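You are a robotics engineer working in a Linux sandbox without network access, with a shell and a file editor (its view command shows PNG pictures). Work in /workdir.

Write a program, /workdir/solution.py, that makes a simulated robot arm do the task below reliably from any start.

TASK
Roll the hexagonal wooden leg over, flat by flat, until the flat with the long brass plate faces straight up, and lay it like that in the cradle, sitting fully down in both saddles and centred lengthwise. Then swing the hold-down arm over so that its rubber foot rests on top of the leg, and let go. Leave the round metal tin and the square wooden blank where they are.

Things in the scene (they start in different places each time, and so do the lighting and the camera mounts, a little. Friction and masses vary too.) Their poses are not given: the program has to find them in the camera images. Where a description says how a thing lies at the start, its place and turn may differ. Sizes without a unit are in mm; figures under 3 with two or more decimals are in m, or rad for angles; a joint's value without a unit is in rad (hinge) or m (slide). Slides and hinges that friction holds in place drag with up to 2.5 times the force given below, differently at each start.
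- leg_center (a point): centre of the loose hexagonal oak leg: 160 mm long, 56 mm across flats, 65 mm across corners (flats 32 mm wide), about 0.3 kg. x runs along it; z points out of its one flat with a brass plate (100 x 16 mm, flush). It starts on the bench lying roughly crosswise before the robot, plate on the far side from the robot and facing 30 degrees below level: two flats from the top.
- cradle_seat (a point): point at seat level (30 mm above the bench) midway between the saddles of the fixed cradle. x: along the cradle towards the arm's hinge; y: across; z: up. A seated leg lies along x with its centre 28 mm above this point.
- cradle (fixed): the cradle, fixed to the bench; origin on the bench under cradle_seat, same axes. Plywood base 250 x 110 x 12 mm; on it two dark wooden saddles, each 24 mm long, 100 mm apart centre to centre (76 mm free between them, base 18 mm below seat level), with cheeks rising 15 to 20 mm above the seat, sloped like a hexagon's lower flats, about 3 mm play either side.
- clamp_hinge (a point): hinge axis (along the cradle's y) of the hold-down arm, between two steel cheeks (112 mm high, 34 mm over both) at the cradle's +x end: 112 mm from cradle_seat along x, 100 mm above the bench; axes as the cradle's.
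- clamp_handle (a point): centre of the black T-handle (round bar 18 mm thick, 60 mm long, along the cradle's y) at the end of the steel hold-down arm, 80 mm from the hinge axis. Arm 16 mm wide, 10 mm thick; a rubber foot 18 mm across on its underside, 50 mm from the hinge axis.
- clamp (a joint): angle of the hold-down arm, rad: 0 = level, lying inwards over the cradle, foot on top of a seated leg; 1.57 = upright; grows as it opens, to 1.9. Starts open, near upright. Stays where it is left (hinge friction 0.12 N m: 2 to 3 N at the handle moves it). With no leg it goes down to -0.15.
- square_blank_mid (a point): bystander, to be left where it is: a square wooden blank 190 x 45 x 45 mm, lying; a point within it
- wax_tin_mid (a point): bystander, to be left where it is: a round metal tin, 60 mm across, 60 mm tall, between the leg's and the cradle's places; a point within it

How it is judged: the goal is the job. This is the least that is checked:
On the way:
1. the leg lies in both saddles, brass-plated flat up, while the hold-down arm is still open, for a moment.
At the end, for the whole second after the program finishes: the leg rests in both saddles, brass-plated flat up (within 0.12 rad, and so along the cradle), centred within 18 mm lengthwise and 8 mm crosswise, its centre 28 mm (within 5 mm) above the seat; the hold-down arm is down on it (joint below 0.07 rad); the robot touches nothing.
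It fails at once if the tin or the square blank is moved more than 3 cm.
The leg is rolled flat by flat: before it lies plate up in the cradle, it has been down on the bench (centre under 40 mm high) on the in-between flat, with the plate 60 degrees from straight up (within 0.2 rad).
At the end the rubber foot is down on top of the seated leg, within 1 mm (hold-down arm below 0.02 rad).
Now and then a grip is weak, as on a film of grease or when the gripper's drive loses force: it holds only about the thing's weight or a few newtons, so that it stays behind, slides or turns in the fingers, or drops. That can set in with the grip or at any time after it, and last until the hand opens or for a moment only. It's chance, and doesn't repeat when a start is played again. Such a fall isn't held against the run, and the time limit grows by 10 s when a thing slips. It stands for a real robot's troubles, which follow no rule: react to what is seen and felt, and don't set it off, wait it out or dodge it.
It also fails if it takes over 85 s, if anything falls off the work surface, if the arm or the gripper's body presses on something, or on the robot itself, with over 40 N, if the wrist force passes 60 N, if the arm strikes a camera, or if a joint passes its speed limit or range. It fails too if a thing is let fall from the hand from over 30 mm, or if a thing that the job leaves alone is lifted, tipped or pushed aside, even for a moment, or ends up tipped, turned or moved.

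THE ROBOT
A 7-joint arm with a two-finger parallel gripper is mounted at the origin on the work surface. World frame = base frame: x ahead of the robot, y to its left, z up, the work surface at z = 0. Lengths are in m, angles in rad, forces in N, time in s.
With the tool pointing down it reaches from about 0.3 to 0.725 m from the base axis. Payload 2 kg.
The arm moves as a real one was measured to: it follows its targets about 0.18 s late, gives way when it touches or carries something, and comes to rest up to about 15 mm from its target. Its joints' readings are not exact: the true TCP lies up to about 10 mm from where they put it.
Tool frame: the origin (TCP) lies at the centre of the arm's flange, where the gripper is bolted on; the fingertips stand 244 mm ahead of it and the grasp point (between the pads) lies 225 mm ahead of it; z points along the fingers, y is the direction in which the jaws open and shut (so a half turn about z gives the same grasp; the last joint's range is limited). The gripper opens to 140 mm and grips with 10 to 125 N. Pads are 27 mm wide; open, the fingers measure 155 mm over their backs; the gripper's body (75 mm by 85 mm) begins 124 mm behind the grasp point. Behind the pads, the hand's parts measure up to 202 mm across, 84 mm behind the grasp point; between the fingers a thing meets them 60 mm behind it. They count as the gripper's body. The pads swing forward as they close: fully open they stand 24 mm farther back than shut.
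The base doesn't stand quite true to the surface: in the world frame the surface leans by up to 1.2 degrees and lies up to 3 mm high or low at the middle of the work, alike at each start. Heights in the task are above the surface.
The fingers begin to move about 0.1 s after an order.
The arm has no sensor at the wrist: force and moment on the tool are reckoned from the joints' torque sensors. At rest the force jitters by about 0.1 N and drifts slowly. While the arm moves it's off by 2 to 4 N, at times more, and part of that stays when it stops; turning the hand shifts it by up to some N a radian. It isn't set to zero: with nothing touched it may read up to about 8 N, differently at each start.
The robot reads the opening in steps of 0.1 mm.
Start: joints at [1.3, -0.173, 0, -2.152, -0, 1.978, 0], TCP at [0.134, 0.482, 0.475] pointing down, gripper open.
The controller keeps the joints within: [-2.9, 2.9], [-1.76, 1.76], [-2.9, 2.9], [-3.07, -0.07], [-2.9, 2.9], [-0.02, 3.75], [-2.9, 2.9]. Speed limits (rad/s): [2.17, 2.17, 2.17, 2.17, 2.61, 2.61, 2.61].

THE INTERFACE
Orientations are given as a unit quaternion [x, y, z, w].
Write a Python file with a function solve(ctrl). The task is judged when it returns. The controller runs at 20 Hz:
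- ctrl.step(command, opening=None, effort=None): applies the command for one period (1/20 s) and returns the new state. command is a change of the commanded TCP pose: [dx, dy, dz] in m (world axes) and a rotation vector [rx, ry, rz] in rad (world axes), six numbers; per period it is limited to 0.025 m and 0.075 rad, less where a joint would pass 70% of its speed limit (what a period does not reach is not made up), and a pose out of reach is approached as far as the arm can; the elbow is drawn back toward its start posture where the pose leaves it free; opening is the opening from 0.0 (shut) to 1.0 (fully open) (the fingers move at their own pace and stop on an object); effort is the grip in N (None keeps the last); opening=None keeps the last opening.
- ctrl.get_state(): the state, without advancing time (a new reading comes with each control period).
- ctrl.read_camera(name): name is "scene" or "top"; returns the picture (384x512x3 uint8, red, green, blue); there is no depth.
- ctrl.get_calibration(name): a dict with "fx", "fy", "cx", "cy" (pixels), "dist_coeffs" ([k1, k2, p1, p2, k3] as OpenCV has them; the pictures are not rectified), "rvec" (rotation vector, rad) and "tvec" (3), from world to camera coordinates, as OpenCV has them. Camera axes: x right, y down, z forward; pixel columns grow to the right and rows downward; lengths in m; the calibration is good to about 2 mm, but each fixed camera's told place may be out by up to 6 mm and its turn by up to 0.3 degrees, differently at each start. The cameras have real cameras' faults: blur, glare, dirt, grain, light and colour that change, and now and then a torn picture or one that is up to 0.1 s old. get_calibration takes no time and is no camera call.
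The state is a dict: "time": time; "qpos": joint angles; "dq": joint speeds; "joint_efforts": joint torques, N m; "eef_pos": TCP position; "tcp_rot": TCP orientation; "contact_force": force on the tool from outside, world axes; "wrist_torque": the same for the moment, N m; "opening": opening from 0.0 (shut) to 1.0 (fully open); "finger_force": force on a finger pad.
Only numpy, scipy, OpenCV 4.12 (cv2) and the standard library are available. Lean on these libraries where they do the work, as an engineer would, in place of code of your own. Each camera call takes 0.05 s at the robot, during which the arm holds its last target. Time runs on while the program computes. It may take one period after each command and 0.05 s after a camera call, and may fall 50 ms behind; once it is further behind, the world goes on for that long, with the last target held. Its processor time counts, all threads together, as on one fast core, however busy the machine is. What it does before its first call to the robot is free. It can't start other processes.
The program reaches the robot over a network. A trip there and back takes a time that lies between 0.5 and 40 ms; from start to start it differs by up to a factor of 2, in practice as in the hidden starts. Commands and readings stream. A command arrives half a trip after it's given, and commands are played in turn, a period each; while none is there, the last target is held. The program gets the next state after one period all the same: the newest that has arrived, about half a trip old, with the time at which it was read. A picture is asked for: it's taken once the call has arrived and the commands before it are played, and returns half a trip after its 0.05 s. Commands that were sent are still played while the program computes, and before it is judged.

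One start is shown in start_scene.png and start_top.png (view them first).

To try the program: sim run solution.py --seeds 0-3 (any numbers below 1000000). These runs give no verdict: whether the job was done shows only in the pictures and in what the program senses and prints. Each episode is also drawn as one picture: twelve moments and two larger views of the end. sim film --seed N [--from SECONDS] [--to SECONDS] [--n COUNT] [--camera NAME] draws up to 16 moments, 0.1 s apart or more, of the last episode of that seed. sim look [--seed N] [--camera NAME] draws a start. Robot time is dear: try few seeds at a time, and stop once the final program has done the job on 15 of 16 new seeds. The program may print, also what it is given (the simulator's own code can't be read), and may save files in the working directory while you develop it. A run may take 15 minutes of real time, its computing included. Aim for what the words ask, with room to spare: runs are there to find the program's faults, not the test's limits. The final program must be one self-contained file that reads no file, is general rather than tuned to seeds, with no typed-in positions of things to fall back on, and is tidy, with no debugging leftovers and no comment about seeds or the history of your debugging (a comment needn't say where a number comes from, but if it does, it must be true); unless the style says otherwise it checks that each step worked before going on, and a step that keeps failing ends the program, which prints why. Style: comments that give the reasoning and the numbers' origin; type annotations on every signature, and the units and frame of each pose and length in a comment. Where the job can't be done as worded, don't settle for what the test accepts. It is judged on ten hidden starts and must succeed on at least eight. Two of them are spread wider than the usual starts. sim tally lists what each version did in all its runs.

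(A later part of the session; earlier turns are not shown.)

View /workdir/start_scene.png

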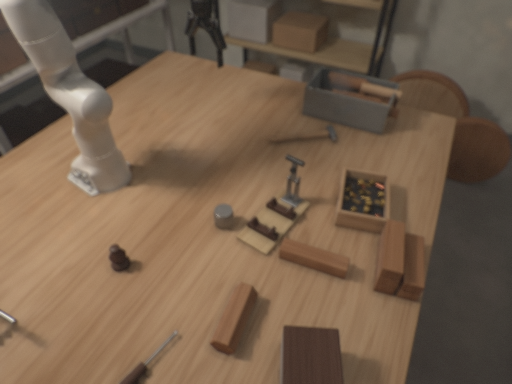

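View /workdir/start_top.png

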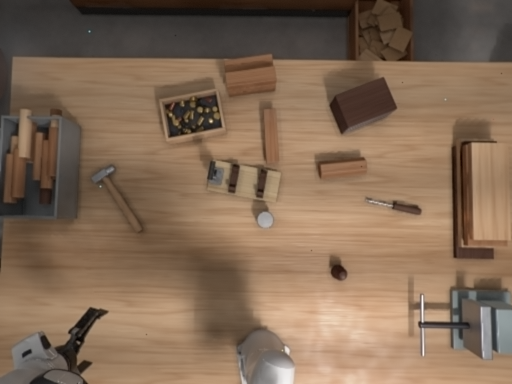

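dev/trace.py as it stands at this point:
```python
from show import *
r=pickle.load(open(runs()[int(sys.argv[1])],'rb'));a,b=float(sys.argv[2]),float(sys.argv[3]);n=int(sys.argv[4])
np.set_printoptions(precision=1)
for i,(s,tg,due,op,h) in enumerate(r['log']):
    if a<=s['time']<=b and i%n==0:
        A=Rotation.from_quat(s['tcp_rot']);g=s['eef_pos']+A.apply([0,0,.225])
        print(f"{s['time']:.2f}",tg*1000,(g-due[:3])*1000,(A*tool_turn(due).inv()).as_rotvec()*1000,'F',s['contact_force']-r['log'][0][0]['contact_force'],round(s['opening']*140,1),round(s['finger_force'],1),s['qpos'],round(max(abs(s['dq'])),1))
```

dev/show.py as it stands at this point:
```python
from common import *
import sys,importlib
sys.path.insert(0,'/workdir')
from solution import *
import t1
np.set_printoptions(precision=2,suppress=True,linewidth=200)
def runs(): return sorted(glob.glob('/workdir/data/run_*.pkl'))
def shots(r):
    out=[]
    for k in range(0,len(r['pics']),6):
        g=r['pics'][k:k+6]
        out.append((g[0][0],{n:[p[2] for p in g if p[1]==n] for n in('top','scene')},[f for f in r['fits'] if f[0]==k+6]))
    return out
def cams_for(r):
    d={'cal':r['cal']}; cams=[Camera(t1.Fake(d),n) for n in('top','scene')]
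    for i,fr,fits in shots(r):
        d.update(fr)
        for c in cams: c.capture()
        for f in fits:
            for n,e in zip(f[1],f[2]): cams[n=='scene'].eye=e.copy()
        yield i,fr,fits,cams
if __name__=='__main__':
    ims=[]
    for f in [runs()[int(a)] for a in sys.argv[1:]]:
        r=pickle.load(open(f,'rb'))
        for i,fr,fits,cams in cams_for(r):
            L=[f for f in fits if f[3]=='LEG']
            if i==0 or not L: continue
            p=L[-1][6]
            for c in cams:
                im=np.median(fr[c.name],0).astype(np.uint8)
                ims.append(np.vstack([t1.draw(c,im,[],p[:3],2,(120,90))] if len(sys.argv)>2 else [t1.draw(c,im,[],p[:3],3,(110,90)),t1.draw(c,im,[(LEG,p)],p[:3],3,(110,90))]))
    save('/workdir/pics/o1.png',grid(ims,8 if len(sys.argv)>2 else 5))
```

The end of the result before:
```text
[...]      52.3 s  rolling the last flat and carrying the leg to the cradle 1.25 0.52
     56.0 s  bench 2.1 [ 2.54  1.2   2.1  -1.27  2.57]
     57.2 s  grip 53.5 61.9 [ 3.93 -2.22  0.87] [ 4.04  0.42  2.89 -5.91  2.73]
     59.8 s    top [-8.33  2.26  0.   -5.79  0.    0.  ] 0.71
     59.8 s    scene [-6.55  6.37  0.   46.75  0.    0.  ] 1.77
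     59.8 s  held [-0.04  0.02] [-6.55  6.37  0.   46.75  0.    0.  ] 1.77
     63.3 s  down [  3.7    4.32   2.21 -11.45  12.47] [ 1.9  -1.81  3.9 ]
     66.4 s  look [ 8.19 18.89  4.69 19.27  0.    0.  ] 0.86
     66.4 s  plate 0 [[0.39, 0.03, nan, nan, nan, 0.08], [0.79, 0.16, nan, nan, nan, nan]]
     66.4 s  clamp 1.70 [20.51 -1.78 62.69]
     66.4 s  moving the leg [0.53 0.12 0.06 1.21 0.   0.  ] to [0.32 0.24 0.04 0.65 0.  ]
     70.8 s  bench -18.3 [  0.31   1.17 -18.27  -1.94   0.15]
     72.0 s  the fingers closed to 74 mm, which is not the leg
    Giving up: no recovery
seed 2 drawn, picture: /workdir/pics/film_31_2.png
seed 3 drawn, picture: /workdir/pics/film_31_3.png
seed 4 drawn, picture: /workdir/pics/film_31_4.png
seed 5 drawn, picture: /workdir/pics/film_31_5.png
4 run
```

```bash
cd /workdir/dev; sed -i 's/if len(sys.argv)>2 else/if 0 else/; s/8 if len(sys.argv)>2 else 5/6/' show.py; python3 show.py -4 -2; cp ../pics/o1.png ../pics/o2.png; python3 show.py -1; python3 trace.py -3 12.5 17 3;  python3 trace.py -2 6.3 9.5 2
```

View /workdir/pics/o2.png

View /workdir/pics/o1.png

```text
12.62 [525.1 185.4 117.4 164.  477.6] [ -0.8 -25.   -2.3] [  4.1  12.1 -50. ] F [-2.4 -1.3  0.2] 94.0 0.0 [ 0.3  0.1 -0.1 -2.2  0.5  2.3 -0.3] 1.1
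12.78 [533.8 175.7 113.1 148.5 521.3] [ -4.2 -25.   -4.7] [ -9.6   8.1 -44.3] F [-1.  -0.8 -1. ] 94.0 0.0 [ 0.3  0.1 -0.2 -2.2  0.6  2.2 -0.4] 0.7
12.93 [534.2 175.2 112.3 147.7 523.6] [ -5.3 -22.5  -6.1] [-24.    5.7 -30.9] F [-1.3 -4.5 -1.1] 94.0 0.0 [ 0.2  0.2 -0.2 -2.2  0.6  2.2 -0.5] 0.2
13.07 [534.2 175.2 112.3 147.7 523.6] [ -4.3 -11.3  -4.1] [-22.8   2.5 -11.8] F [-1.5 -3.5 -1.1] 94.0 0.0 [ 0.2  0.2 -0.2 -2.2  0.7  2.2 -0.5] 0.1
13.22 [534.2 175.2 112.3 147.7 523.6] [-2.3  2.9  0.2] [-14.2  -2.1   4.9] F [-1.8 -0.7 -1.2] 94.0 0.0 [ 0.2  0.2 -0.1 -2.1  0.7  2.2 -0.5] 0.1
13.38 [533.9 177.1 109.1 147.7 523.6] [-0.5  9.3  2.6] [-6.5 -4.4 11.1] F [-1.2 -2.3 -0.7] 94.0 0.0 [ 0.2  0.2 -0.1 -2.1  0.7  2.2 -0.5] 0.1
13.53 [532.9 184.1  96.7 147.7 523.6] [-0.5  8.4  2.7] [ 1.4 -0.7 10.8] F [-1.7 -1.4 -0.1] 94.0 0.0 [ 0.2  0.2 -0.1 -2.1  0.7  2.2 -0.5] 0.1
13.68 [531.6 193.   81.1 147.7 523.6] [-1.1  6.1  2.6] [10.5  7.9 11.1] F [-0.2 -2.1 -0.3] 94.0 0.0 [ 0.2  0.2 -0.1 -2.1  0.7  2.2 -0.5] 0.2
13.82 [530.2 201.8  65.7 147.7 523.6] [0.2 5.7 0.2] [12.7 10.9 11.3] F [-0.2 -2.9 -1. ] 94.0 0.0 [ 0.2  0.3 -0.1 -2.1  0.7  2.2 -0.5] 0.2
13.97 [529.3 208.   54.8 147.7 523.6] [ 0.8  6.8 -2. ] [12.  12.5 12.7] F [-1.5 -0.9 -1.9] 94.0 0.0 [ 0.2  0.3 -0.  -2.1  0.7  2.2 -0.5] 0.2
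14.12 [529.1 209.3  52.6 147.7 523.6] [ 1.8  6.5 -3.2] [ 8.6 11.6 12.3] F [-1.2  0.2 -1.7] 94.0 0.0 [ 0.2  0.3 -0.  -2.1  0.7  2.3 -0.5] 0.1
14.28 [528.9 211.1  49.5 147.7 523.6] [ 3.8  4.7 -2.7] [6.  7.5 9.2] F [-1.8 -1.7 -2.6] 94.0 0.0 [ 0.2  0.3 -0.  -2.1  0.7  2.3 -0.6] 0.1
14.43 [528.5 213.6  45.  147.7 523.6] [5.5 2.7 0.6] [7.  3.  5.5] F [-1.  -1.3 -0.9] 94.0 0.0 [ 0.2  0.3 -0.  -2.1  0.7  2.3 -0.6] 0.1
14.57 [528.1 216.2  40.4 147.7 523.6] [5.4 2.  2. ] [7.4 1.  3.9] F [-1.5 -0.1  0.1] 94.0 0.0 [ 0.1  0.3  0.  -2.1  0.8  2.3 -0.6] 0.1
14.72 [527.7 218.8  35.9 147.7 523.6] [4.3 2.2 1.5] [6.6 0.8 3.6] F [-0.6 -2.  -1.7] 94.0 0.0 [ 0.1  0.3  0.  -2.1  0.8  2.3 -0.6] 0.1
14.88 [527.3 221.4  31.4 147.7 523.6] [3.4 2.4 0.5] [5.6 1.  3.4] F [-0.9 -1.7 -0.1] 94.0 0.0 [ 0.1  0.3  0.  -2.1  0.8  2.3 -0.6] 0.1
15.03 [526.9 224.   26.8 147.7 523.6] [3.5 0.7 3.1] [6.1 0.5 2. ] F [-4.  -3.5  5.4] 94.0 3.1 [ 0.1  0.3  0.  -2.1  0.8  2.3 -0.6] 0.1
15.18 [531.1 221.1  36.1 150.3 528.8] [ 0.1 -0.   0.4] [ 3.4  0.1 -2.3] F [-4.4 -1.5  0.3] 94.0 0.7 [ 0.1  0.3  0.1 -2.1  0.8  2.3 -0.6] 0.0
15.32 [531.3 219.8  38.2 150.3 528.8] [0.3 0.3 0. ] [ 5.4  0.2 -3.3] F [-2.1 -0.3 -0.9] 94.0 0.0 [ 0.1  0.3  0.1 -2.1  0.8  2.3 -0.6] 0.0
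15.47 [531.3 219.5  38.9 150.3 528.8] [ 0.4  1.  -1.4] [ 7.   0.5 -4.7] F [-1.7 -0.4  0.7] 94.0 0.0 [ 0.1  0.3  0.1 -2.1  0.8  2.3 -0.6] 0.0
15.62 [531.3 219.5  38.9 150.3 528.8] [ 0.4  1.6 -1.9] [ 8.7  0.6 -5.5] F [-2.  -0.1 -0.1] 83.6 0.0 [ 0.1  0.3  0.1 -2.1  0.8  2.3 -0.6] 0.0
15.78 [531.3 219.5  38.9 150.3 528.8] [ 0.4  2.1 -1.8] [10.5  0.8 -5.7] F [-2.  -2.8 -2.1] 67.1 0.7 [ 0.1  0.3  0.1 -2.1  0.8  2.3 -0.6] 0.0
15.93 [531.3 219.5  38.9 150.3 528.8] [ 1.5  1.6 -0.9] [11.7 -1.5 -7.6] F [-1.8 -1.3 -2.6] 53.4 61.4 [ 0.1  0.3  0.1 -2.1  0.8  2.4 -0.6] 0.0
16.07 [531.3 219.5  38.9 150.3 528.8] [ 1.8  1.6 -1.1] [12.3 -2.1 -8.7] F [-2.3 -1.3 -1.6] 53.4 61.6 [ 0.1  0.3  0.1 -2.1  0.8  2.4 -0.6] 0.0
16.23 [531.3 219.5  38.9 150.3 528.8] [ 1.7  2.  -1.1] [13.6 -1.6 -8.8] F [-1.3 -2.2 -1.7] 53.4 61.6 [ 0.1  0.3  0.1 -2.1  0.8  2.4 -0.6] 0.0
16.38 [531.3 219.5  42.6 150.3 528.8] [ 1.6  2.4 -1.2] [14.6 -1.3 -8.5] F [-0.9 -1.7 -4.3] 53.4 61.5 [ 0.1  0.3  0.1 -2.1  0.8  2.4 -0.6] 0.0
16.52 [531.3 219.5  53.1 150.3 528.8] [ 1.1  2.3 -4.7] [11.8 -2.9 -2.2] F [-0.6 -1.9 -5.2] 53.4 61.4 [ 0.1  0.3  0.1 -2.1  0.8  2.4 -0.6] 0.1
16.68 [531.3 219.5  56.9 150.3 528.8] [  2.1   0.8 -10. ] [  4.3 -11.6   9.2] F [-0.8 -1.6 -6. ] 53.4 61.4 [ 0.1  0.3  0.1 -2.1  0.7  2.4 -0.6] 0.1
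16.82 [531.3 219.5  56.9 150.3 526.4] [ 4.1 -0.3 -8.8] [  1.  -21.1  15.4] F [-2.4 -1.8 -4.9] 53.4 61.4 [ 0.1  0.3  0.1 -2.1  0.7  2.3 -0.6] 0.1
16.98 [531.3 220.1  56.8 150.3 481.9] [ 4.4 -1.4 -5. ] [ -4.2 -20.3  15.3] F [-0.3 -1.5 -6.8] 53.4 61.4 [ 0.1  0.3  0.1 -2.1  0.7  2.3 -0.5] 0.3
6.36 [559.4 125.3  24.7 812.5   7.3] [ 1.8  5.1 -6.4] [17.  -7.4  1.9] F [-0.3 -0.3  1.2] 101.0 0.0 [ 0.4  0.4 -0.1 -2.1  0.1  2.5 -0.7] 0.0
6.46 [559.4 125.3  24.7 812.5   7.3] [ 2.   5.6 -5.8] [18.2 -8.3  3.9] F [ 0.3  2.2 -0.2] 89.8 0.0 [ 0.4  0.4 -0.1 -2.1  0.1  2.5 -0.7] 0.1
6.56 [559.4 125.3  24.7 812.5   7.3] [ 2.7  4.9 -5.1] [17.7 -9.2  5.4] F [-1.5  2.1  0.9] 78.6 0.0 [ 0.4  0.3 -0.1 -2.1  0.1  2.5 -0.7] 0.1
6.66 [559.4 125.3  24.7 812.5   7.3] [ 3.3  3.8 -4.7] [17.3 -9.6  5.9] F [-0.7  0.5  0.1] 67.4 0.0 [ 0.4  0.3 -0.1 -2.1  0.1  2.5 -0.7] 0.1
6.76 [559.4 125.3  24.7 812.5   7.3] [ 3.2  3.7 -4.1] [18.1 -9.   6.5] F [2.3 0.6 2.5] 61.7 61.0 [ 0.3  0.3 -0.1 -2.1  0.1  2.5 -0.7] 0.1
6.86 [559.4 125.3  24.7 812.5   7.3] [ 3.2  3.7 -4.2] [18.3 -8.8  8.1] F [2.1 0.9 1.4] 61.7 60.8 [ 0.3  0.3 -0.1 -2.1  0.1  2.5 -0.7] 0.0
6.96 [559.4 125.3  24.7 812.5   7.3] [ 3.1  4.  -4.2] [18.7 -8.6  9.4] F [1.6 0.6 1.1] 62.7 32.9 [ 0.3  0.3 -0.1 -2.1  0.1  2.5 -0.7] 0.1
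7.06 [559.4 125.3  24.7 812.5   7.3] [ 2.9  4.2 -4.3] [19.2 -8.1 10.7] F [1.9 0.6 0.4] 63.9 7.4 [ 0.3  0.3 -0.1 -2.1  0.1  2.5 -0.7] 0.0
7.16 [559.4 125.3  25.7 812.5   7.3] [ 2.9  4.1 -4.4] [19.4 -7.8 11.9] F [2.7 1.  0.4] 64.0 7.2 [ 0.3  0.3 -0.1 -2.1  0.1  2.5 -0.7] 0.0
7.26 [558.9 125.7  33.5 813.    7.3] [ 2.8  4.  -4.5] [18.3 -7.4 14.5] F [ 2.5  1.3 -0.3] 64.0 7.1 [ 0.3  0.3 -0.1 -2.1  0.1  2.5 -0.7] 0.1
7.36 [554.2 130.5  48.3 817.9   6.8] [ 1.8  3.6 -5.1] [14.8 -4.  19.4] F [ 2.6  1.7 -2.3] 64.0 6.8 [ 0.3  0.3 -0.1 -2.1  0.1  2.5 -0.7] 0.2
7.46 [540.7 144.1  58.3 832.1   5.5] [ 1.6  3.6 -5.4] [11.5 -0.3 22.3] F [ 1.8 -0.  -2.6] 64.0 5.9 [ 0.3  0.3 -0.1 -2.1  0.1  2.4 -0.7] 0.3
7.56 [521.  164.   60.2 852.8   3.5] [ 3.7  5.2 -4.5] [11.4  4.3 23.8] F [ 1.2  0.3 -2. ] 60.6 65.7 [ 0.3  0.3 -0.1 -2.1  0.1  2.4 -0.7] 0.3
7.66 [501.8 183.3  57.7 873.    1.6] [ 5.9  8.8 -2.8] [12.8  6.1 24.8] F [ 3.4  0.6 -2.9] 60.6 65.7 [ 0.3  0.3 -0.1 -2.2  0.1  2.4 -0.6] 0.3
7.76 [489.6 195.5  49.9 885.8   0.4] [ 3.4 13.2 -2.7] [11.9 14.9 26.3] F [ 3.1  1.9 -2.1] 60.6 65.7 [ 0.4  0.2 -0.  -2.2  0.   2.4 -0.6] 0.4
7.86 [485.8 199.4  42.  889.8   0. ] [-1.4 16.1 -3.5] [ 9.3 23.8 26.9] F [ 0.5  4.5 -1.5] 60.6 65.7 [ 0.4  0.2 -0.  -2.2  0.   2.4 -0.6] 0.3
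7.96 [485.6 199.6  39.3 890.    0. ] [-4.9 15.4 -4.7] [ 6.8 27.4 25.1] F [-0.3  4.8 -4.5] 60.6 65.7 [ 0.4  0.2 -0.  -2.3  0.   2.4 -0.5] 0.2
8.06 [485.6 199.6  39.3 890.    0. ] [-6.  10.2 -6. ] [ 3.4 26.7 19.7] F [ 0.6  2.3 -4.1] 60.6 65.7 [ 0.4  0.2 -0.  -2.3  0.   2.5 -0.5] 0.2
8.16 [485.6 199.6  39.3 890.    0. ] [-3.7  4.9 -6.3] [ 1.7 19.6 13.3] F [ 0.7  3.5 -1.8] 60.6 65.9 [ 0.4  0.2 -0.  -2.3  0.   2.5 -0.5] 0.1
8.26 [485.6 199.6  39.3 890.    0. ] [-0.3  0.9 -4.3] [ 0.9 10.4  6.7] F [ 0.6  2.8 -2.4] 60.6 65.7 [ 0.4  0.2 -0.  -2.3  0.   2.5 -0.5] 0.1
8.36 [485.6 199.6  37.5 890.    0. ] [ 1.5 -3.  -2.8] [-1.3  4.7  0.9] F [ 1.   1.9 -3.4] 60.6 65.7 [ 0.4  0.2 -0.  -2.3  0.   2.5 -0.5] 0.0
8.46 [485.6 199.6  34.  890.    0. ] [ 2.1 -4.9 -1.7] [-2.   1.  -2.5] F [-0.1  2.3 -3.4] 60.6 65.7 [ 0.4  0.2 -0.  -2.3  0.   2.5 -0.5] 0.1
8.56 [485.6 199.6  30.5 890.    0. ] [ 1.7 -5.4 -0.6] [-1.8 -1.  -4. ] F [ 1.5  1.6 -3.6] 60.6 65.7 [ 0.4  0.2 -0.  -2.3  0.   2.5 -0.5] 0.1
8.66 [485.6 199.6  27.  890.    0. ] [ 0.8 -5.8  0.9] [-1.3 -2.9 -4.9] F [ 0.6 -0.3 -0.1] 60.6 65.9 [ 0.4  0.2 -0.  -2.3  0.   2.5 -0.5] 0.1
8.76 [485.6 199.6  23.5 890.    0. ] [ 1.4 -5.6  4.1] [-0.1 -6.  -4.9] F [-0.7  0.   2.3] 60.6 66.2 [ 0.4  0.2 -0.  -2.3  0.   2.5 -0.5] 0.0
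8.86 [485.6 199.6  20.  890.    0. ] [ 1.9 -5.4  7.5] [ 0.7 -8.1 -4.9] F [-1.5 -0.8  4.8] 60.6 66.3 [ 0.4  0.2 -0.  -2.3  0.   2.5 -0.5] 0.0
8.96 [487.2 194.1  34.  885.1  -5.3] [ 0.5 -0.   0.2] [ 3.9 -5.1 -0.6] F [ 0.9  0.8 -1.3] 60.6 65.7 [ 0.4  0.2 -0.  -2.3  0.   2.5 -0.5] 0.0
9.06 [487.2 194.1  34.  885.1  -5.3] [ 1.2 -1.   0.7] [ 2.5 -6.6 -1.6] F [ 0.6  1.2 -0.1] 71.5 0.0 [ 0.4  0.2 -0.  -2.3  0.   2.5 -0.5] 0.0
9.16 [487.2 194.1  34.  885.1  -5.3] [ 2.3 -1.7  2.1] [ 2.6 -9.4 -2.6] F [0.8 3.1 1.1] 82.9 0.0 [ 0.4  0.2 -0.  -2.3 -0.   2.5 -0.5] 0.0
9.26 [487.2 194.1  34.  885.1  -5.3] [ 3.1 -1.9  3.3] [  3.1 -11.6  -3.1] F [0.1 2.1 0.6] 94.4 0.0 [ 0.4  0.2 -0.  -2.3 -0.   2.5 -0.5] 0.0
9.36 [487.2 194.1  34.  885.1  -5.3] [ 3.4 -1.9  3.7] [  3.4 -12.5  -3.3] F [-0.3  1.3  0.2] 95.0 0.0 [ 0.4  0.2 -0.  -2.3 -0.   2.5 -0.5] 0.0
9.46 [487.2 194.1  35.3 885.1  -5.3] [ 3.4 -1.9  3.8] [  3.3 -12.6  -3.3] F [-0.3  1.1  0.4] 95.0 0.0 [ 0.4  0.2 -0.  -2.3 -0.   2.5 -0.5] 0.0
```

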